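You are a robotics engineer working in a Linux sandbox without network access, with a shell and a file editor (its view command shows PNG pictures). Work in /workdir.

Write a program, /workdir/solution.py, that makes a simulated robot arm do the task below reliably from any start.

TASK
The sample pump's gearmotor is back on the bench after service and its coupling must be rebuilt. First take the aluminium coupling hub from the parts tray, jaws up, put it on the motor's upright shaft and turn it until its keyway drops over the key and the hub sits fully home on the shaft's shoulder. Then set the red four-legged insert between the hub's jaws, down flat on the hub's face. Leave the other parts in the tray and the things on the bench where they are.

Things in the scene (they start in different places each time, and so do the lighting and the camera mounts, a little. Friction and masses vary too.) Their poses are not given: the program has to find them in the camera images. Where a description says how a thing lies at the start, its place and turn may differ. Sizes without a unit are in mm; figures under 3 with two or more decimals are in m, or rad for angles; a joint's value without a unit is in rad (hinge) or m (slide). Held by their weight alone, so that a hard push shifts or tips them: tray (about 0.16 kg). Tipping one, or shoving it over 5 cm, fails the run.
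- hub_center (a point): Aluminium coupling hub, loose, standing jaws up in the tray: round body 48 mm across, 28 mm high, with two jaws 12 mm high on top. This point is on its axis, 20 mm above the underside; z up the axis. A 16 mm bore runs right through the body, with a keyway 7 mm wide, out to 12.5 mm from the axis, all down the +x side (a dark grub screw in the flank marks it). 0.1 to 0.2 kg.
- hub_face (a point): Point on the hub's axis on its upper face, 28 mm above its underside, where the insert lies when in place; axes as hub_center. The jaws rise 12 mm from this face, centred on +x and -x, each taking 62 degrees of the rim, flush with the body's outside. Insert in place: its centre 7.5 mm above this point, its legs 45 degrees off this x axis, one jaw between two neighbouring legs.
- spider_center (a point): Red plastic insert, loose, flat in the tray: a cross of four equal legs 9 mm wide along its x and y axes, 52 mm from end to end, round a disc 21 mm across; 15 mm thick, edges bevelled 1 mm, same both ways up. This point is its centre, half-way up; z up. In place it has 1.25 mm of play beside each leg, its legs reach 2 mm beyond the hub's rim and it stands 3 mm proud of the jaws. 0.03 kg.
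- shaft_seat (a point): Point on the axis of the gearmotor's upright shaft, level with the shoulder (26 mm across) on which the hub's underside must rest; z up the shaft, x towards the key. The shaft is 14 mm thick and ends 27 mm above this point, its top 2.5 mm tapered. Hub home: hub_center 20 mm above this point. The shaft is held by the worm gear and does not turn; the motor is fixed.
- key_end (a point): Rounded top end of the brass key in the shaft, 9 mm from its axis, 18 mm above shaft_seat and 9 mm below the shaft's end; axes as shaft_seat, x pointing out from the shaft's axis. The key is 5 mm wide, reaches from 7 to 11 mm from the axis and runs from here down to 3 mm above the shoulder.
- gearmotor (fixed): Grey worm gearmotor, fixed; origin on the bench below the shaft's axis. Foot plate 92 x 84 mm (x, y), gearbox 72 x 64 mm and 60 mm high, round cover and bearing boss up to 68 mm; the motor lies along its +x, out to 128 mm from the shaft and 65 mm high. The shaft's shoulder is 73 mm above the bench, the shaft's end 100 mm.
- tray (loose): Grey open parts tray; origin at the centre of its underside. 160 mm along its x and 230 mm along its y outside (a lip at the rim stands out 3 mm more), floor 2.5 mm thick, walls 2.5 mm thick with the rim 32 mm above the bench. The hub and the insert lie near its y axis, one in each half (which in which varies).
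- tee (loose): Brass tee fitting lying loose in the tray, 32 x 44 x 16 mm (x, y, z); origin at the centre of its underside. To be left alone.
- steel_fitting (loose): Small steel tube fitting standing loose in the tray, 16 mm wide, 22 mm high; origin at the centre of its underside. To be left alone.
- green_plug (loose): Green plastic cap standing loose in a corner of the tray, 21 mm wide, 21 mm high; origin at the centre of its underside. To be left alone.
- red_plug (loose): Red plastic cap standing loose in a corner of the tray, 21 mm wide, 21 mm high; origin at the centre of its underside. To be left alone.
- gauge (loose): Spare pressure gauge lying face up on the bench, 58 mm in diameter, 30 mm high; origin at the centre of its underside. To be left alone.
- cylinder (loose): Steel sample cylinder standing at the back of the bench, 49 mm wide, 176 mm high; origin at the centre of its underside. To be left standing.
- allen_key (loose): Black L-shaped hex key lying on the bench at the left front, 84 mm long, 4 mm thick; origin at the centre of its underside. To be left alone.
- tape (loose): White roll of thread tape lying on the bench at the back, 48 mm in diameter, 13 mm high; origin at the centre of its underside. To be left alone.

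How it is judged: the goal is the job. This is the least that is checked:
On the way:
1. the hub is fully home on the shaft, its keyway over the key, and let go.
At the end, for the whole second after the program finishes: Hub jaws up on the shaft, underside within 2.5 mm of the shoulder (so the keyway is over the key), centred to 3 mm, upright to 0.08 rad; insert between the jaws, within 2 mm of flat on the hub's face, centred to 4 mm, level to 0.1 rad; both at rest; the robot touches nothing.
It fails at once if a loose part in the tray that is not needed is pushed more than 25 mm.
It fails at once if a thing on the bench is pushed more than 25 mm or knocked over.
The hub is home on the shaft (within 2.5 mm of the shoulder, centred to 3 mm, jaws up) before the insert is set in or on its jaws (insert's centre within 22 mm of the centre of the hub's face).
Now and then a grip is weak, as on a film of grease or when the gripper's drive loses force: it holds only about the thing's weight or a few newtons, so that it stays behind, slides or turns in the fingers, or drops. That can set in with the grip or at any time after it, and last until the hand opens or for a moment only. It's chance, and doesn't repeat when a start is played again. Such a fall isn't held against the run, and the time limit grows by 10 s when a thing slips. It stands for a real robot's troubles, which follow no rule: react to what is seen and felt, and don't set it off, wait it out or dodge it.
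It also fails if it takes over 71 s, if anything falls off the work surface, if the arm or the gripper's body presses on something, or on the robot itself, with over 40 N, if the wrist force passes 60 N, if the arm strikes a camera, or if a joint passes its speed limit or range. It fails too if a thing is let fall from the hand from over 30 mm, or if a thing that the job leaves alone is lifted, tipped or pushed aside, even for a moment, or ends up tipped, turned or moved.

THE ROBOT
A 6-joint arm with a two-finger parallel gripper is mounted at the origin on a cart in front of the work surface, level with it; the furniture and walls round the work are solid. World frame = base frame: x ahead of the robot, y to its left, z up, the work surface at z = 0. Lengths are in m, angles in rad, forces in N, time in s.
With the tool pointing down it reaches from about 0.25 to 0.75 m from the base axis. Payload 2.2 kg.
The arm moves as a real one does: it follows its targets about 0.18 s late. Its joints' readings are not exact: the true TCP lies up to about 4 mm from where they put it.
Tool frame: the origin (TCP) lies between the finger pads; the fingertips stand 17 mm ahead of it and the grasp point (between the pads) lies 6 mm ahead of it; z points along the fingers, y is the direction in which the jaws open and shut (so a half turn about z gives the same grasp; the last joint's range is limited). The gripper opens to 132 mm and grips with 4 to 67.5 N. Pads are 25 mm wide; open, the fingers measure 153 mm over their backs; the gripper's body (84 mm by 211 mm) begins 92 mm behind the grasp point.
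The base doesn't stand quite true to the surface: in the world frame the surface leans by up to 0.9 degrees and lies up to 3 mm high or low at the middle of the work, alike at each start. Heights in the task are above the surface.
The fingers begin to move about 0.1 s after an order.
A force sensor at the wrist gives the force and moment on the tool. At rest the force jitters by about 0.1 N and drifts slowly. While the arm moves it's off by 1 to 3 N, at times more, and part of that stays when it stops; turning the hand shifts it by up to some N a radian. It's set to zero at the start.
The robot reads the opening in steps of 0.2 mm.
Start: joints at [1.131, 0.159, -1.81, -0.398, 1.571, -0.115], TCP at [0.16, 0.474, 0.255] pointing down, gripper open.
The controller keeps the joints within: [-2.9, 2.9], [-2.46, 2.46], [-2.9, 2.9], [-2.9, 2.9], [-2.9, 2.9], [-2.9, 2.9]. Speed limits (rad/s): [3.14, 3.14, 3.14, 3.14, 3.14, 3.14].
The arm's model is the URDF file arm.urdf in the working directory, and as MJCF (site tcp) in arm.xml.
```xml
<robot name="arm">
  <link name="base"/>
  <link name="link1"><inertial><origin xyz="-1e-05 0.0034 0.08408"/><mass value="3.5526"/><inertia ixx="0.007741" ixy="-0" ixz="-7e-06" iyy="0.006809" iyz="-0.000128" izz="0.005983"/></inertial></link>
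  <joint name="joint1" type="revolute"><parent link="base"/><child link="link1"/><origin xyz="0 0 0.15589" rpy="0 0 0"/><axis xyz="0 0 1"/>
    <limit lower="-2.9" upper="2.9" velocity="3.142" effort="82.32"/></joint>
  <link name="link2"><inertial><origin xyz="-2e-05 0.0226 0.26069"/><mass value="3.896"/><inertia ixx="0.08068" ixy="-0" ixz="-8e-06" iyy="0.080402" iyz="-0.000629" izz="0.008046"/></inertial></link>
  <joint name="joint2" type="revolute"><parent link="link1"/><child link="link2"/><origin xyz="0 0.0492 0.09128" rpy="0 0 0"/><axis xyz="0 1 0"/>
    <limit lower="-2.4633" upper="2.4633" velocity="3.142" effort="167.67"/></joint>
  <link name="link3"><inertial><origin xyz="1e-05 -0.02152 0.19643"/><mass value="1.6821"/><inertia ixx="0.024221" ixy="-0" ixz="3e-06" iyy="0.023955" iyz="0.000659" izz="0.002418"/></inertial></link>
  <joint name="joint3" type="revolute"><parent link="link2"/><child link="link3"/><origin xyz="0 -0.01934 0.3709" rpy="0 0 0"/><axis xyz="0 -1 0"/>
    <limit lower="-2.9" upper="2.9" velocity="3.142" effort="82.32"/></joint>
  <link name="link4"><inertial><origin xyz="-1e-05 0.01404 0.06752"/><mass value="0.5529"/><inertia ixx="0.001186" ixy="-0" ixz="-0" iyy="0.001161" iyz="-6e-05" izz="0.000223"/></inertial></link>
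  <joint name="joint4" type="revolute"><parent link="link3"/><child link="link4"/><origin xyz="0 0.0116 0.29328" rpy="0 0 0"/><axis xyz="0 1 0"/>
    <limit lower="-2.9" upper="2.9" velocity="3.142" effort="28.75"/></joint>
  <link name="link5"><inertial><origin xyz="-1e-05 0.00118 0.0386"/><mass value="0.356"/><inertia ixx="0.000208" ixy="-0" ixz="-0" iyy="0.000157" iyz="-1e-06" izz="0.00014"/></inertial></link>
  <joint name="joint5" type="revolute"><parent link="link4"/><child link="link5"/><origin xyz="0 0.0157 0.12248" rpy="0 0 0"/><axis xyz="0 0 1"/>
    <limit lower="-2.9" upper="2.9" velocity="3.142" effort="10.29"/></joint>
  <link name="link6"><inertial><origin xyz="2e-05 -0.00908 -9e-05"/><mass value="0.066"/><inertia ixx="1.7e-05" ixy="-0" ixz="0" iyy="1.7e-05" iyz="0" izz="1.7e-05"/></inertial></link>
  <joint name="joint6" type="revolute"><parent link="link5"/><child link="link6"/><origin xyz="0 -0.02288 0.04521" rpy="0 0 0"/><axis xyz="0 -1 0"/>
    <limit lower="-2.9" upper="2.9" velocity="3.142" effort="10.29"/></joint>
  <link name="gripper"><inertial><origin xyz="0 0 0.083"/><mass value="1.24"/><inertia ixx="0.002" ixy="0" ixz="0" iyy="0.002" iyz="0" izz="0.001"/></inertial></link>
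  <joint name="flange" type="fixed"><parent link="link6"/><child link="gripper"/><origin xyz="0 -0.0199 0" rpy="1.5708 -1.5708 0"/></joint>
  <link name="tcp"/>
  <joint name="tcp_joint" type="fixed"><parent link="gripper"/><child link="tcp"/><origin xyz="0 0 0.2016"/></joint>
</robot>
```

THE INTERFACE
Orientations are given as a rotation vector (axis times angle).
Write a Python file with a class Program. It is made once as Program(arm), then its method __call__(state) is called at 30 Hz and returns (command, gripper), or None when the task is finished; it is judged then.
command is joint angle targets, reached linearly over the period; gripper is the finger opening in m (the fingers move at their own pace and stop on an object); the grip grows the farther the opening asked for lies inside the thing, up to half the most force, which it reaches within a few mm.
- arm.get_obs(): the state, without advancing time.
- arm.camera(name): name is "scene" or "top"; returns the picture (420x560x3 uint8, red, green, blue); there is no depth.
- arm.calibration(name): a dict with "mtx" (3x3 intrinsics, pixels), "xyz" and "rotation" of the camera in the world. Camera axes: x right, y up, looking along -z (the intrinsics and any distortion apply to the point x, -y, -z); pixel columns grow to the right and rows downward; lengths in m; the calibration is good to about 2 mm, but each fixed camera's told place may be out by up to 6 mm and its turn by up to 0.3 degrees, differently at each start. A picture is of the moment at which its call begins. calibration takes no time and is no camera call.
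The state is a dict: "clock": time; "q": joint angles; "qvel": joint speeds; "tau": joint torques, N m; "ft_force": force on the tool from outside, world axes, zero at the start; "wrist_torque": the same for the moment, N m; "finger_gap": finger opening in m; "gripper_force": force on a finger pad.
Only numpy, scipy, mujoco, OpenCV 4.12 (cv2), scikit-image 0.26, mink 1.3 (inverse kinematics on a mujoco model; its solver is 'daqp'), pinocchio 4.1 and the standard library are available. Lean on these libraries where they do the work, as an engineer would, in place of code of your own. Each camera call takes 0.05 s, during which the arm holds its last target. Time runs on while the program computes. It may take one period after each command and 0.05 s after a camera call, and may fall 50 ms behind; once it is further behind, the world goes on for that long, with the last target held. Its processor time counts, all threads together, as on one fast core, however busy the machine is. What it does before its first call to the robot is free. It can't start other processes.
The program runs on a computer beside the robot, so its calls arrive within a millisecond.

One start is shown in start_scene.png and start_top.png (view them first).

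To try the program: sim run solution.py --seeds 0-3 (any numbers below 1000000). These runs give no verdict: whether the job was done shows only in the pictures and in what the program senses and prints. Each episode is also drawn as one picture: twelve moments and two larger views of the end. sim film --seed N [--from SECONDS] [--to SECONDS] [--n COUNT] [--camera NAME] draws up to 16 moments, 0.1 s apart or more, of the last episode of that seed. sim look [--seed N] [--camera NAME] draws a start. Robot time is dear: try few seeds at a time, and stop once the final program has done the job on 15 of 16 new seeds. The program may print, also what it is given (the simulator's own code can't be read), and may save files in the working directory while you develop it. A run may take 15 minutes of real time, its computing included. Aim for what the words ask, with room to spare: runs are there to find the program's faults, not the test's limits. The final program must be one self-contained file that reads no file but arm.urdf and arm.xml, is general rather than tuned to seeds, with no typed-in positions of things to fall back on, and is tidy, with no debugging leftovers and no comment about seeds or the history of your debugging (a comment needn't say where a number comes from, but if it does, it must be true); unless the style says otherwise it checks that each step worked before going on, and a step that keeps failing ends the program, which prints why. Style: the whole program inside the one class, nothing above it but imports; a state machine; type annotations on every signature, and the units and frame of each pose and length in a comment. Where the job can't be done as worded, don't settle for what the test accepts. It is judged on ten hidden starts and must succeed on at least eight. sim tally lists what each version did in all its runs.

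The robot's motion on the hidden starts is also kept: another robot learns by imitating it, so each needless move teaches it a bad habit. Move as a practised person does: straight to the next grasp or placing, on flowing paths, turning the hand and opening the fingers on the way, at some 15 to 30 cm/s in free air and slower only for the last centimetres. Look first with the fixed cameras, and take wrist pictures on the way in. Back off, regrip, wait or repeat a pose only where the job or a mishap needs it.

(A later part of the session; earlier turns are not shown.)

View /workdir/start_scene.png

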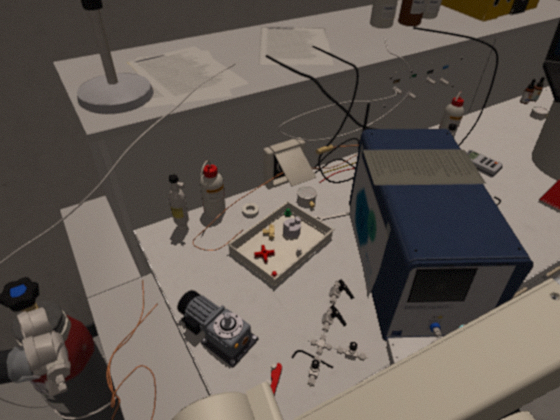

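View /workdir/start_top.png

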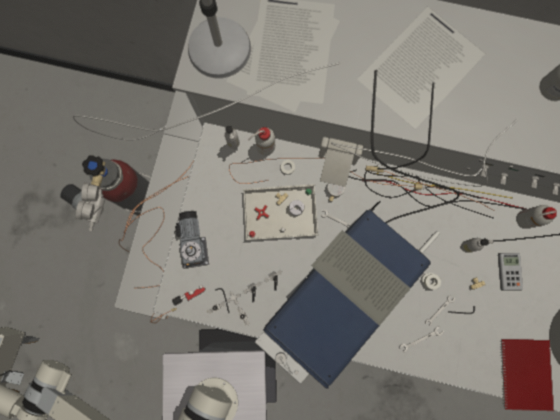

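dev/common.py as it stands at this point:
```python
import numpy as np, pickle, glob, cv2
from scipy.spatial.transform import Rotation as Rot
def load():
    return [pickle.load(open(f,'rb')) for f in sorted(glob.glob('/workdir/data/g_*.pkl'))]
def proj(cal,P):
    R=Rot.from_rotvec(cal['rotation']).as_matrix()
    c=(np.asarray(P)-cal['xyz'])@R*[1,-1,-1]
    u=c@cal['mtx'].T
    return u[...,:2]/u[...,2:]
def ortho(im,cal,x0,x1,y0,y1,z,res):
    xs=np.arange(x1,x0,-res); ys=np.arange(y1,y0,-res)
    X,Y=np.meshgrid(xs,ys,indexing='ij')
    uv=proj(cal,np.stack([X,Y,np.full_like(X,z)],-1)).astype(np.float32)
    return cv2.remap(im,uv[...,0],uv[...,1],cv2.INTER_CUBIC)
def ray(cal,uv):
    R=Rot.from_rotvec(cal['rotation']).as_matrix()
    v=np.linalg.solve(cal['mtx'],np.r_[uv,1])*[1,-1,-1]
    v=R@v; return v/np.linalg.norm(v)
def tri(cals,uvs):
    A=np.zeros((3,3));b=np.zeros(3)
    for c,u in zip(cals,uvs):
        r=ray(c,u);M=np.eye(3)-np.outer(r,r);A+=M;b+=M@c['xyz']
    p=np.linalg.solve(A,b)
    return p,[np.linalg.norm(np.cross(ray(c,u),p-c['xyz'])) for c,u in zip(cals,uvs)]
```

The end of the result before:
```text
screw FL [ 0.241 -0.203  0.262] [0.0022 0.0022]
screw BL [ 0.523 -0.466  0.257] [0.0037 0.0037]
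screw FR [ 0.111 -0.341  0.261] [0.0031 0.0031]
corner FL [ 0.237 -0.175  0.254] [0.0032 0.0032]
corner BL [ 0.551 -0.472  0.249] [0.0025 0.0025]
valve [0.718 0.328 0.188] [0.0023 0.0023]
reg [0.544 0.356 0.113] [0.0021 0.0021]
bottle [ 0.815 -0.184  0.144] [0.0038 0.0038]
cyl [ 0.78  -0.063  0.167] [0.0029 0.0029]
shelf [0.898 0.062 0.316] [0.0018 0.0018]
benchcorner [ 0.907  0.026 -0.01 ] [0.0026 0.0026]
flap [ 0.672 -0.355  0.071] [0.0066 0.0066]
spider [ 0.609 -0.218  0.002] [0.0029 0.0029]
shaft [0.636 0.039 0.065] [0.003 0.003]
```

```bash
cd /workdir; python - <<'E'
import sys; sys.path.insert(0,'dev')
from common import *
d=load()[7]
print(tri([d['scene_cal'],d['top_cal']],[(np.array([769,804])-1)/3,(np.array([716,634])-1)/3]))
E
cat > dev/base.py <<'E'
import numpy as np, pickle, time, mujoco, mink
from scipy.spatial.transform import Rotation as Rot
class Program:
    def __init__(s, arm):
        s.arm=arm
        s.m=mujoco.MjModel.from_xml_path('arm.xml'); s.cfg=mink.Configuration(s.m); s.meas=mink.Configuration(s.m)
        s.task=mink.FrameTask('tcp','site',1.0,0.5)
        s.log=[]; s.pics=[]; s.g=s.script(); s.grip=0.132; s.tag=''
    def fk(s,q):
        s.meas.update(q); T=s.meas.get_transform_frame_to_world('tcp','site').as_matrix()
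        return np.r_[T[:3,3],np.arctan2(T[1,0],T[0,0])]
    def ik(s,p):
        R=Rot.from_euler('z',p[3]).as_matrix()@np.diag([1.,-1,-1])
        s.task.set_target(mink.SE3.from_rotation_and_translation(mink.SO3.from_matrix(R),p[:3]))
        for _ in range(3):
            s.cfg.integrate_inplace(mink.solve_ik(s.cfg,[s.task],1.0,'daqp',1e-9),1.0)
        return s.cfg.q.copy()
    def move(s,p,T):
        a=s.p.copy(); n=int(T*30)
        for i in range(1,n+1):
            u=i/n; s.p=a+(np.array(p)-a)*(10*u**3-15*u**4+6*u**5); yield
    def wait(s,T):
        for i in range(int(T*30)): yield
    def snap(s,tag,cams=('scene','top')):
        o=s.arm.get_obs()
        s.pics.append(dict(tag=tag,st=o,p=s.fk(o['q']),**{n:s.arm.camera(n) for n in cams},**{n+'_cal':s.arm.calibration(n) for n in cams}))
    def __call__(s, st):
        s.st=st
        if not s.log:
            s.cfg.update(st['q']); s.p=s.fk(st['q']); print(s.p)
        try: next(s.g)
        except StopIteration:
            pickle.dump((s.log,s.pics),open(s.out,'wb')); return None
        q=s.ik(s.p)
        s.log.append(dict(st,cmd=s.p.copy(),qc=q,p=s.fk(st['q']),grip=s.grip,tag=s.tag))
        return q,s.grip
E
python - <<'E'
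import sys; sys.path.insert(0,'dev')
import numpy as np, time
from base import *
Program.script=lambda s:iter([])
P=Program(None); q=np.array([1.131, 0.159, -1.81, -0.398, 1.571, -0.115]); print(P.fk(q)); P.cfg.update(q)
a=P.fk(q)
for tgt in [[.58,-.11,.03,a[3]-1.4],[.7,0,.1,a[3]-1.2],[.44,0.06,.1,a[3]-1.2]]:
    t=time.time()
    for u in np.linspace(0,1,50): qq=P.ik(a+(np.array(tgt)-a)*u)
    a=np.array(tgt);print(qq.round(2),P.fk(qq),(time.time()-t)/50)
E
```

```text
(array([ 0.57455591, -0.10503035,  0.02380603]), [np.float64(0.0030228001794218454), np.float64(0.003022800179421906)])
[0.15970572 0.4737896  0.25525418 1.24599633]
[-0.28  0.76 -1.79 -0.97  1.57 -0.13] [ 0.58       -0.11        0.03       -0.15400367] 0.00038865089416503904
[-0.08  0.84 -1.26 -0.53  1.57 -0.13] [7.00000000e-01 3.05703132e-17 1.00000000e-01 4.59963262e-02] 0.0003780984878540039
[ 0.01  0.34 -2.27 -1.04  1.57 -0.04] [0.44       0.06       0.1        0.04599633] 0.0003765487670898437
```

```bash
cd /workdir; (cat dev/base.py; cat <<'E'
    out='data/ex1.pkl'
    def script(s):
        H=np.array([0.5745,-0.105]); S=np.array([0.636,0.039])
        s.snap('start'); s.grip=0.074
        yield from s.move([*H,0.14,1.5],2.6); yield from s.wait(.4); s.snap('above')
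        yield from s.move([*H,0.026,1.5],1.2); yield from s.wait(.5); s.snap('down')
        s.tag='close'; s.grip=0.036; yield from s.wait(1.0); s.snap('closed'); s.tag='lift'
        yield from s.move([*H,0.137,1.5],1.0)
        yield from s.move([*S,0.137,1.0],1.0); yield from s.wait(.4); s.snap('h1.0')
        for y in (0.5,0.0,-0.5,-1.0):
            yield from s.move([*S,0.137,y],0.6); yield from s.wait(.35); s.snap(f'h{y}')
        yield from s.move([S[0]+0.007,S[1],0.132,0.5],1.2); yield from s.wait(.5)
        s.tag='touch'; f0=s.st['ft_force'].copy()
        while s.st['ft_force'][2]-f0[2]<8 and s.p[2]>0.105:
            s.p=s.p-[0,0,0.006/30,0]; yield
        s.tag='hold'; yield from s.wait(1.0); s.snap('touch')
        s.tag='up'; yield from s.move(s.p+[0,0,0.006,0],1.0); yield from s.wait(.4)
E
) > dev/ex1.py; sim run dev/ex1.py --seeds 7; python - <<'E'
import sys; sys.path.insert(0,'dev')
from common import *
log,pics=pickle.load(open('data/ex1.pkl','rb'))
np.set_printoptions(precision=4,suppress=True,linewidth=200)
for i,l in enumerate(log):
    if l['tag'] in('touch','hold','close') and i%2==0 or i%6==0: print(f"{l['clock']:.2f}",l['tag'],l['cmd'],(l['p']-l['cmd'])*1000,l['ft_force'].round(2),l['wrist_torque'].round(3),round(l['finger_gap'],4),round(l['gripper_force'],1))
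T=[]
for p in pics[1:]:
    u,v=proj(p['scene_cal'],p['p'][:3]).round().astype(int)
    T.append(cv2.resize(p['scene'][v-75:v+45,u-60:u+60],None,fx=5,fy=5,interpolation=cv2.INTER_CUBIC))
cv2.imwrite('/tmp/a.png',np.vstack([np.hstack(T[i:i+3]) for i in range(0,9,3)])[...,::-1])
E
```

View /tmp/a.png

```text
seed 7: ran (20.03 s)
  peaks (forces smoothed over 0.04 s; joint_speed as a share of its limit): {'wrist_N': 13.33, 'joint_speed': 0.7}
  printed:
    [0.15936841 0.47343734 0.25459798 1.24600768]
seed 7 drawn, picture: /workdir/pics/film_21_7.png
1 run
0.00  [0.1594 0.4734 0.2546 1.246 ] [-0.0086  0.012   0.0024 -0.0052] [0. 0. 0.] [ 0.005 -0.002 -0.005] 0.1323 0.0
0.30  [0.162  0.4698 0.2539 1.2476] [-2.6137  3.6367  0.7202 -1.6012] [-0.07 -0.15  0.04] [ 0.003 -0.    -0.003] 0.1149 0.0
0.50  [0.1741 0.4529 0.2505 1.255 ] [-12.8293  16.5463   1.7254  -3.3625] [-0.69  0.64  0.23] [ 0.053  0.032 -0.001] 0.0757 0.0
0.70  [0.1996 0.4174 0.2435 1.2706] [-25.0553  34.4816   6.2224 -11.8532] [-1.4   0.65  0.08] [ 0.059  0.038 -0.   ] 0.074 0.0
0.90  [0.2388 0.3628 0.2327 1.2946] [-38.5775  54.3011  10.3545 -19.7769] [-0.81  0.77 -0.29] [ 0.051  0.042 -0.006] 0.074 0.0
1.10  [0.2893 0.2924 0.2187 1.3255] [-50.1062  71.6891  13.8685 -25.8001] [-0.15  1.17 -0.11] [ 0.049  0.041 -0.003] 0.074 0.0
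1.30  [0.347  0.212  0.2028 1.3608] [-57.5296  83.7397  16.3132 -29.924 ] [-0.64  0.36  0.05] [0.045 0.031 0.001] 0.074 0.0
1.50  [0.4066 0.129  0.1864 1.3973] [-59.5632  88.7795  20.5273 -32.1784] [-0.13  1.57  1.01] [ 0.01   0.034 -0.002] 0.074 0.0
1.70  [0.4624 0.0511 0.1709 1.4314] [-60.402   84.4315  17.046  -32.1891] [ 0.34 -0.29 -0.57] [-0.012  0.037 -0.004] 0.074 0.0
1.90  [ 0.5096 -0.0146  0.1579  1.4603] [-52.1596  73.1838  15.6953 -29.0807] [ 1.32  0.59 -1.04] [-0.019 -0.018 -0.001] 0.074 0.0
2.10  [ 0.5443 -0.063   0.1483  1.4816] [-39.9369  55.312   12.6919 -23.0757] [-0.42 -0.27 -0.63] [-0.04   0.002  0.002] 0.074 0.0
2.30  [ 0.5652 -0.092   0.1426  1.4943] [-24.602   34.2367   9.7121 -15.4116] [ 0.07 -0.01 -0.53] [-0.052 -0.017 -0.001] 0.074 0.0
2.50  [ 0.5735 -0.1036  0.1403  1.4994] [-11.8764  15.1715   5.7099  -7.9124] [ 0.93  0.3  -0.07] [-0.022 -0.007  0.003] 0.074 0.0
2.70  [ 0.5745 -0.105   0.14    1.5   ] [-3.0688  3.3173  2.192  -2.3201] [0.46 0.35 0.8 ] [-0.013 -0.004 -0.012] 0.074 0.0
2.90  [ 0.5745 -0.105   0.14    1.5   ] [-0.6716  0.6589  0.4557 -0.075 ] [-0.44  0.77  0.01] [ 0.021  0.022 -0.002] 0.074 0.0
3.10  [ 0.5745 -0.105   0.14    1.5   ] [-0.1575  0.3003  0.1768  0.3438] [-0.48  0.61 -0.16] [ 0.015  0.025 -0.008] 0.074 0.0
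3.40  [ 0.5745 -0.105   0.1339  1.5   ] [-0.1002  0.0923  5.8054  0.1103] [-0.45  0.44  0.49] [ 0.006  0.021 -0.005] 0.074 0.0
3.60  [ 0.5745 -0.105   0.1112  1.5   ] [ 2.4257 -0.6454 23.8306  0.0775] [-0.65  1.12  1.  ] [0.012 0.009 0.001] 0.074 0.0
3.80  [ 0.5745 -0.105   0.0771  1.5   ] [ 1.4196 -0.3616 34.5752  0.0799] [-0.37  0.57 -0.03] [0.001 0.027 0.   ] 0.074 0.0
4.00  [ 0.5745 -0.105   0.0454  1.5   ] [ 1.4305 -0.3656 33.6344  0.0802] [0.21 0.4  0.1 ] [ 0.018  0.013 -0.002] 0.074 0.0
4.20  [ 0.5745 -0.105   0.0285  1.5   ] [ 0.8986 -0.22   19.6455  0.0675] [-0.67 -0.43 -0.16] [0.007 0.026 0.008] 0.074 0.0
4.40  [ 0.5745 -0.105   0.026   1.5   ] [ 0.2583 -0.03    4.5155  0.076 ] [-0.2   0.21 -0.68] [0.02  0.028 0.005] 0.074 0.0
4.60  [ 0.5745 -0.105   0.026   1.5   ] [ 0.3168 -0.047   0.8431  0.0792] [-0.44  0.76  0.13] [0.018 0.029 0.001] 0.074 0.0
4.80  [ 0.5745 -0.105   0.026   1.5   ] [ 0.2477 -0.0274  0.4174  0.0769] [-0.65  0.87  0.57] [ 0.024  0.032 -0.002] 0.074 0.0
5.03 close [ 0.5745 -0.105   0.026   1.5   ] [0.089  0.0188 0.1284 0.0756] [-0.38  0.7   0.45] [ 0.018  0.021 -0.002] 0.074 0.0
5.10 close [ 0.5745 -0.105   0.026   1.5   ] [0.0636 0.0243 0.0868 0.0735] [-0.51  1.09  0.52] [ 0.032  0.026 -0.006] 0.074 0.0
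5.17 close [ 0.5745 -0.105   0.026   1.5   ] [0.0476 0.0298 0.0598 0.0741] [-0.41  0.75  0.56] [ 0.022  0.028 -0.002] 0.0644 0.0
5.23 close [ 0.5745 -0.105   0.026   1.5   ] [-0.0392  0.065  -0.0208  0.0599] [-0.27 -0.25 -3.4 ] [-0.135 -0.715 -0.001] 0.0479 3.2
5.30 close [ 0.5745 -0.105   0.026   1.5   ] [-0.0121  0.0408 -0.0048  0.0717] [-0.66  0.57 -0.79] [0.026 0.049 0.006] 0.0475 33.7
5.37 close [ 0.5745 -0.105   0.026   1.5   ] [-0.0048  0.0469 -0.      0.0742] [-0.71  0.53 -0.77] [ 0.025  0.039 -0.003] 0.0475 33.7
5.43 close [ 0.5745 -0.105   0.026   1.5   ] [-0.0079  0.0489 -0.0046  0.0821] [-0.57  0.64 -0.76] [ 0.014  0.032 -0.004] 0.0475 33.7
5.50 close [ 0.5745 -0.105   0.026   1.5   ] [-0.0066  0.0436 -0.0023  0.0737] [-0.72  0.5  -0.69] [0.022 0.047 0.002] 0.0475 33.7
5.57 close [ 0.5745 -0.105   0.026   1.5   ] [-0.0092  0.0472 -0.0038  0.081 ] [-0.66  0.62 -0.8 ] [ 0.021  0.043 -0.002] 0.0475 33.7
5.63 close [ 0.5745 -0.105   0.026   1.5   ] [-0.0094  0.0474 -0.0035  0.0778] [-0.72  0.63 -0.82] [ 0.021  0.04  -0.001] 0.0475 33.7
5.70 close [ 0.5745 -0.105   0.026   1.5   ] [-0.0077  0.0446 -0.0022  0.0725] [-0.47  0.51 -0.84] [0.024 0.039 0.003] 0.0475 33.7
5.77 close [ 0.5745 -0.105   0.026   1.5   ] [-0.0063  0.0441 -0.0009  0.0749] [-0.51  0.37 -0.6 ] [ 0.024  0.046 -0.002] 0.0475 33.7
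5.83 close [ 0.5745 -0.105   0.026   1.5   ] [-0.0125  0.0426 -0.0059  0.0711] [-0.69  0.66 -0.84] [0.021 0.038 0.008] 0.0475 33.7
5.90 close [ 0.5745 -0.105   0.026   1.5   ] [-0.0077  0.0443 -0.0034  0.0708] [-0.67  0.56 -0.77] [0.026 0.037 0.004] 0.0475 33.7
5.97 close [ 0.5745 -0.105   0.026   1.5   ] [-0.0072  0.0456 -0.0025  0.0761] [-0.45  0.74 -0.53] [0.022 0.046 0.001] 0.0475 33.7
6.20 lift [ 0.5745 -0.105   0.0281  1.5   ] [-0.009   0.0472 -2.1379  0.0795] [-0.51  0.53 -0.72] [0.024 0.045 0.007] 0.0475 33.7
6.40 lift [ 0.5745 -0.105   0.0493  1.5   ] [ -0.8092   0.2684 -23.1756   0.0672] [-0.2   0.58 -2.42] [0.027 0.005 0.   ] 0.0475 33.7
6.60 lift [ 0.5745 -0.105   0.0884  1.5   ] [ -4.2624   1.2648 -43.435    0.065 ] [-0.44 -0.07 -1.61] [ 0.029  0.034 -0.002] 0.0475 33.7
6.80 lift [ 0.5745 -0.105   0.1235  1.5   ] [ -3.2388   0.9731 -41.4555   0.0694] [-0.79 -0.3  -0.91] [ 0.019  0.006 -0.005] 0.0475 33.7
7.00 lift [ 0.5745 -0.105   0.1367  1.5   ] [ -2.3662   0.7241 -20.7254   0.0779] [-0.49  0.52 -0.87] [ 0.025  0.009 -0.001] 0.0475 33.7
7.20 lift [ 0.5757 -0.1022  0.137   1.4904] [-2.6172 -2.3102 -5.0754  9.6858] [-0.7   0.61 -0.66] [0.025 0.019 0.004] 0.0475 33.7
7.40 lift [ 0.5874 -0.0748  0.137   1.3951] [-12.3333 -28.9797  -1.2118  79.8217] [-0.9  -0.43 -2.28] [-0.099  0.07   0.004] 0.0475 33.7
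7.60 lift [ 0.6091 -0.024   0.137   1.2188] [-21.1714 -55.1386   4.3667 156.7262] [-0.03  0.58 -0.53] [-0.071  0.053  0.005] 0.0475 33.7
7.80 lift [0.6285 0.0215 0.137  1.0609] [-19.7804 -53.8202   4.5938 153.571 ] [ 0.47  0.49 -0.94] [ 0.027  0.016 -0.005] 0.0475 33.7
8.00 lift [0.6358 0.0386 0.137  1.0013] [ -8.4069 -27.5127   4.6733  70.49  ] [ 0.08  0.07 -0.5 ] [ 0.084 -0.029 -0.002] 0.0475 33.7
8.20 lift [0.636 0.039 0.137 1.   ] [-0.8229 -8.4481  4.3715  8.9462] [ 0.3  -0.36 -1.77] [ 0.014 -0.013  0.003] 0.0475 33.7
8.40 lift [0.636 0.039 0.137 1.   ] [-0.0816 -3.0763  1.7522 -1.4936] [ 0.11 -0.57 -1.7 ] [0.    0.004 0.006] 0.0475 33.7
8.70 lift [0.636  0.039  0.137  0.9618] [-0.0196 -0.3936  0.2519 37.3472] [ 0.19 -0.93 -1.49] [-0.014 -0.002  0.002] 0.0475 33.7
8.90 lift [0.636  0.039  0.137  0.6983] [ -0.0188  -0.0287   0.073  233.9864] [ 0.26 -1.11 -1.57] [-0.022 -0.003  0.014] 0.0475 33.7
9.10 lift [0.636  0.039  0.137  0.5058] [ -0.0169  -0.       0.0703 198.8765] [ 0.74 -1.57 -2.77] [-0.037 -0.004 -0.02 ] 0.0475 33.7
9.30 lift [0.636 0.039 0.137 0.5  ] [-0.0178 -0.0006  0.0703 41.0111] [-0.05 -2.1  -1.42] [-0.053 -0.005 -0.02 ] 0.0475 33.7
9.50 lift [0.636 0.039 0.137 0.5  ] [-0.0163 -0.0019  0.0707  5.5144] [-0.27 -2.19 -1.23] [-0.035 -0.    -0.008] 0.0475 33.7
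9.80 lift [0.636  0.039  0.137  0.3951] [-0.0172 -0.0016  0.072  98.9709] [-0.01 -2.14 -1.4 ] [-0.053 -0.001  0.003] 0.0475 33.7
10.00 lift [0.636  0.039  0.137  0.1049] [ -0.0141  -0.0011   0.0752 263.249 ] [ 0.46 -1.85 -1.41] [-0.049 -0.012 -0.019] 0.0475 33.7
10.20 lift [0.636 0.039 0.137 0.   ] [ -0.0158  -0.0019   0.0721 130.2268] [-0.6  -3.29 -2.25] [-0.087  0.011 -0.039] 0.0475 33.7
10.40 lift [0.636 0.039 0.137 0.   ] [-0.0178 -0.0019  0.0699 21.3704] [-0.89 -3.81 -1.17] [-0.087  0.009 -0.028] 0.0475 33.7
10.70 lift [ 0.636   0.039   0.137  -0.0058] [-0.0183  0.0001  0.0724  6.6301] [-0.44 -3.04 -1.67] [-0.083  0.005 -0.021] 0.0475 33.7
10.90 lift [ 0.636   0.039   0.137  -0.1983] [ -0.0138  -0.0054   0.0756 172.2197] [-0.33 -3.04 -1.24] [-0.086 -0.001 -0.023] 0.0475 33.7
11.10 lift [ 0.636   0.039   0.137  -0.4618] [ -0.0182  -0.0006   0.0701 250.0478] [-1.03 -3.34 -2.33] [-0.106  0.018 -0.037] 0.0475 33.7
11.30 lift [ 0.636  0.039  0.137 -0.5  ] [-0.0186 -0.0029  0.068  75.2117] [-1.78 -4.06 -1.41] [-0.106  0.028 -0.054] 0.0475 33.7
11.50 lift [ 0.636  0.039  0.137 -0.5  ] [-0.0163 -0.0062  0.0692 10.8734] [-1.06 -4.21 -1.54] [-0.121  0.025 -0.059] 0.0475 33.7
11.80 lift [ 0.636   0.039   0.137  -0.5382] [-0.0162 -0.0034  0.0734 38.0937] [-1.23 -4.75 -1.41] [-0.122  0.026 -0.058] 0.0475 33.7
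12.00 lift [ 0.636   0.039   0.137  -0.8017] [ -0.0178  -0.0029   0.0711 233.9106] [-1.96 -4.03 -1.76] [-0.122  0.046 -0.043] 0.0475 33.7
12.20 lift [ 0.636   0.039   0.137  -0.9942] [ -0.0182  -0.0056   0.0696 198.7123] [-2.09 -4.07 -1.59] [-0.123  0.057 -0.063] 0.0475 33.7
12.40 lift [ 0.636  0.039  0.137 -1.   ] [-0.0181 -0.005   0.0666 40.8346] [-3.36 -4.1  -1.54] [-0.124  0.086 -0.064] 0.0475 33.7
12.60 lift [ 0.636  0.039  0.137 -1.   ] [ 0.1286 -0.0099 -0.2722  5.4306] [-2.81 -3.98 -1.76] [-0.122  0.064 -0.067] 0.0475 33.7
12.90 lift [ 0.6362  0.039   0.1368 -0.9468] [ -0.1214  -0.0067  -0.1016 -52.6962] [-2.66 -3.55 -1.38] [-0.106  0.07  -0.051] 0.0475 33.7
13.10 lift [ 0.6375  0.039   0.136  -0.6852] [  -1.3403   -0.0093    0.7683 -240.3135] [-3.07 -4.32 -1.32] [-0.117  0.083 -0.071] 0.0475 33.7
13.30 lift [ 0.6395  0.039   0.1345 -0.25  ] [  -1.9683   -0.0462    1.7163 -418.9713] [-1.44 -4.44 -1.76] [-0.127  0.053 -0.062] 0.0475 33.7
13.50 lift [0.6415 0.039  0.133  0.1852] [  -2.0271   -0.1022    1.7999 -445.2306] [-1.32 -3.79 -1.74] [-0.106  0.019 -0.042] 0.0475 33.7
13.70 lift [0.6428 0.039  0.1322 0.4468] [  -1.5014   -0.1535    1.1153 -297.5553] [-0.15 -3.61 -2.05] [-0.08  -0.003 -0.014] 0.0475 33.7
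13.90 lift [0.643 0.039 0.132 0.5  ] [ -0.5245  -0.186    0.4057 -95.2991] [-0.49 -2.34 -2.34] [-0.064  0.003 -0.006] 0.0475 33.7
14.10 lift [0.643 0.039 0.132 0.5  ] [ -0.156   -0.1974   0.1381 -16.1991] [ 0.42 -2.17 -1.72] [-0.057 -0.015 -0.015] 0.0475 33.7
14.30 lift [0.643 0.039 0.132 0.5  ] [-0.0653 -0.2027  0.0365 -2.7808] [-0.21 -2.47 -1.48] [-0.055  0.012 -0.009] 0.0475 33.7
14.43 touch [0.643  0.039  0.1318 0.5   ] [-0.0504 -0.2004  0.1938 -1.1079] [-0.28 -2.63 -1.54] [-0.061  0.002 -0.013] 0.0475 33.7
14.50 touch [0.643  0.039  0.1314 0.5   ] [-0.0471 -0.2     0.5816 -0.7894] [-0.17 -2.62 -1.53] [-0.059 -0.003 -0.01 ] 0.0475 33.7
14.57 touch [0.643 0.039 0.131 0.5  ] [-0.0607 -0.1996  0.8941 -0.6112] [-0.05 -2.57 -1.54] [-0.064 -0.003 -0.011] 0.0475 33.7
14.63 touch [0.643  0.039  0.1306 0.5   ] [-0.1023 -0.2012  1.0754 -0.5145] [-0.28 -2.51 -1.8 ] [-0.065  0.012 -0.007] 0.0475 33.7
14.70 touch [0.643  0.039  0.1302 0.5   ] [-0.176   0.0152  1.1517 -0.1214] [-0.08 -2.15 -1.74] [-0.042  0.007 -0.012] 0.0475 33.7
14.77 touch [0.643  0.039  0.1298 0.5   ] [-0.2581  0.3479  1.1865  0.4311] [ 0.15 -2.34 -1.64] [-0.053 -0.002 -0.011] 0.0475 33.7
14.83 touch [0.643  0.039  0.1294 0.5   ] [-0.336   0.4699  1.2045  0.6447] [ 0.07 -2.44 -1.79] [-0.062 -0.007 -0.022] 0.0475 33.7
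14.90 touch [0.643 0.039 0.129 0.5  ] [-0.3594  0.4674  1.2425  0.666 ] [ 0.08 -2.37 -1.65] [-0.07   0.019 -0.019] 0.0475 33.7
14.97 touch [0.643  0.039  0.1286 0.5   ] [0.1385 0.4546 1.6412 0.6705] [ 0.21 -2.68 -1.54] [-0.07  -0.008 -0.018] 0.0475 33.7
15.03 touch [0.643  0.039  0.1282 0.5   ] [0.5959 0.4451 2.0374 0.6889] [ 0.02 -2.36 -1.56] [-0.061 -0.007 -0.02 ] 0.0475 33.7
15.10 touch [0.643  0.039  0.1278 0.5   ] [0.944  0.4331 2.3455 0.6904] [ 0.29 -2.12 -1.41] [-0.054 -0.012 -0.012] 0.0475 33.7
15.17 touch [0.643  0.039  0.1274 0.5   ] [1.2473 0.4268 2.6151 0.6937] [ 0.33 -1.99 -1.67] [-0.061  0.001 -0.016] 0.0475 33.7
15.23 touch [0.643 0.039 0.127 0.5  ] [1.5025 0.4194 2.8507 0.702 ] [ 0.38 -2.31 -1.4 ] [-0.06  -0.029 -0.007] 0.0475 33.7
15.30 touch [0.643  0.039  0.1266 0.5   ] [1.2139 0.4252 2.5504 0.7055] [ 0.52 -2.45 -1.06] [-0.064 -0.008 -0.017] 0.0475 33.7
15.37 touch [0.643  0.039  0.1262 0.5   ] [0.7132 0.4434 2.0181 0.7102] [ 0.32 -2.52 -1.24] [-0.065  0.003 -0.021] 0.0475 33.7
15.43 touch [0.643  0.039  0.1258 0.5   ] [0.4187 0.4476 1.6881 0.7023] [-0.05 -1.92 -1.72] [-0.051  0.006 -0.011] 0.0475 33.7
15.50 touch [0.643  0.039  0.1254 0.5   ] [0.2875 0.4519 1.5419 0.7077] [ 0.07 -1.99 -1.54] [-0.051  0.    -0.01 ] 0.0475 33.7
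15.57 touch [0.643 0.039 0.125 0.5  ] [0.2117 0.4545 1.4671 0.7107] [-0.19 -2.08 -1.04] [-0.045  0.004 -0.01 ] 0.0475 33.7
15.63 touch [0.643  0.039  0.1246 0.5   ] [0.1516 0.4564 1.4119 0.7094] [-0.09 -2.39 -1.47] [-0.05  -0.003 -0.009] 0.0475 33.7
15.70 touch [0.643  0.039  0.1242 0.5   ] [0.0962 0.4578 1.3563 0.7106] [ 0.23 -2.52 -1.54] [-0.056  0.001 -0.012] 0.0475 33.7
15.77 touch [0.643  0.039  0.1238 0.5   ] [0.0597 0.4585 1.3183 0.707 ] [ 0.06 -2.23 -1.3 ] [-0.052  0.005 -0.004] 0.0475 33.7
15.83 touch [0.643  0.039  0.1234 0.5   ] [0.0342 0.4621 1.2913 0.7142] [ 0.21 -1.98 -1.65] [-0.048  0.002 -0.006] 0.0475 33.7
15.90 touch [0.643 0.039 0.123 0.5  ] [0.0149 0.4587 1.2705 0.7052] [ 0.04 -1.74 -1.35] [-0.043  0.001 -0.011] 0.0475 33.7
15.97 touch [0.643  0.039  0.1226 0.5   ] [0.1106 0.4657 1.4018 0.7234] [-0.51 -2.09  0.44] [-0.048  0.085 -0.018] 0.0475 33.7
16.03 touch [0.643  0.039  0.1222 0.5   ] [0.3935 0.4538 1.7912 0.7216] [-0.34 -1.76  1.39] [-0.053  0.119 -0.014] 0.0475 33.7
16.10 touch [0.643  0.039  0.1218 0.5   ] [0.6297 0.4438 2.1593 0.7083] [-0.93 -2.04  3.01] [-0.052  0.207 -0.012] 0.0475 33.7
16.17 touch [0.643  0.039  0.1214 0.5   ] [0.862  0.439  2.5182 0.7148] [-1.34 -1.62  5.03] [-0.045  0.3   -0.008] 0.0475 33.8
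16.23 hold [0.643  0.039  0.1212 0.5   ] [1.0921 0.4392 2.6747 0.7224] [-1.12 -1.9   6.46] [-0.038  0.394 -0.018] 0.0475 33.8
16.30 hold [0.643  0.039  0.1212 0.5   ] [1.3538 0.422  2.6616 0.7133] [-1.51 -1.86  7.59] [-0.055  0.44  -0.016] 0.0475 33.8
16.37 hold [0.643  0.039  0.1212 0.5   ] [1.5477 0.4126 2.6521 0.7157] [-1.34 -2.01  8.05] [-0.067  0.457 -0.015] 0.0475 33.8
16.43 hold [0.643  0.039  0.1212 0.5   ] [1.6521 0.4132 2.6506 0.7226] [-1.37 -2.09  8.51] [-0.059  0.471 -0.013] 0.0475 33.8
16.50 hold [0.643  0.039  0.1212 0.5   ] [1.6923 0.4136 2.6464 0.7248] [-1.32 -2.04  8.73] [-0.071  0.485 -0.012] 0.0475 33.8
16.57 hold [0.643  0.039  0.1212 0.5   ] [1.7117 0.4124 2.645  0.7184] [-1.56 -2.02  8.8 ] [-0.05   0.541 -0.014] 0.0475 33.8
16.63 hold [0.643  0.039  0.1212 0.5   ] [1.7303 0.4077 2.651  0.7168] [-1.48 -2.23  8.69] [-0.063  0.508 -0.015] 0.0475 33.8
16.70 hold [0.643  0.039  0.1212 0.5   ] [1.7364 0.4133 2.647  0.728 ] [-1.38 -2.1   8.62] [-0.064  0.527 -0.009] 0.0475 33.8
16.77 hold [0.643  0.039  0.1212 0.5   ] [1.7349 0.413  2.6422 0.7226] [-1.59 -2.09  8.63] [-0.064  0.538 -0.018] 0.0475 33.8
16.83 hold [0.643  0.039  0.1212 0.5   ] [1.7352 0.4112 2.6456 0.7198] [-1.21 -1.99  8.7 ] [-0.066  0.53  -0.015] 0.0475 33.8
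16.90 hold [0.643  0.039  0.1212 0.5   ] [1.7353 0.4133 2.6433 0.7253] [-1.4  -2.03  8.83] [-0.065  0.536 -0.02 ] 0.0475 33.8
16.97 hold [0.643  0.039  0.1212 0.5   ] [1.7359 0.4152 2.6442 0.7288] [-1.52 -2.06  8.89] [-0.057  0.538 -0.02 ] 0.0475 33.8
17.03 hold [0.643  0.039  0.1212 0.5   ] [1.7377 0.4107 2.6468 0.7155] [-1.53 -2.02  9.02] [-0.076  0.536 -0.019] 0.0475 33.8
17.10 hold [0.643  0.039  0.1212 0.5   ] [1.7341 0.4121 2.6418 0.7234] [-1.45 -2.13  8.68] [-0.062  0.536 -0.02 ] 0.0475 33.8
17.17 hold [0.643  0.039  0.1212 0.5   ] [1.7366 0.4094 2.6434 0.7161] [-1.51 -2.22  8.85] [-0.063  0.542 -0.019] 0.0475 33.8
17.40 up [0.643  0.039  0.1213 0.5   ] [1.7345 0.4147 2.5917 0.7258] [-1.66 -2.18  8.71] [-0.059  0.534 -0.014] 0.0475 33.8
17.60 up [0.643  0.039  0.1222 0.5   ] [1.7368 0.4118 1.6666 0.7169] [-1.41 -2.03  8.66] [-0.068  0.531 -0.019] 0.0475 33.8
17.80 up [0.643  0.039  0.1242 0.5   ] [ 1.7355  0.4142 -0.3562  0.7223] [-1.65 -2.06  8.94] [-0.062  0.534 -0.015] 0.0475 33.8
18.00 up [0.643  0.039  0.1262 0.5   ] [ 1.7116  0.4075 -2.3719  0.7199] [-0.21 -2.1   9.43] [-0.09   0.276 -0.006] 0.0475 33.8
18.20 up [0.643  0.039  0.1271 0.5   ] [ 1.4816  0.4055 -3.3498  0.7022] [ 2.58 -2.24 13.  ] [-0.1   -0.421 -0.004] 0.0475 33.8
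18.40 up [0.643  0.039  0.1272 0.5   ] [ 1.2216  0.4076 -3.3876  0.7001] [ 2.05 -2.46 11.26] [-0.137 -0.369 -0.009] 0.0475 33.8
18.60 up [0.643  0.039  0.1272 0.5   ] [ 0.9396  0.418  -3.384   0.6986] [ 2.32 -2.4  10.18] [-0.116 -0.4   -0.01 ] 0.0475 33.8
```

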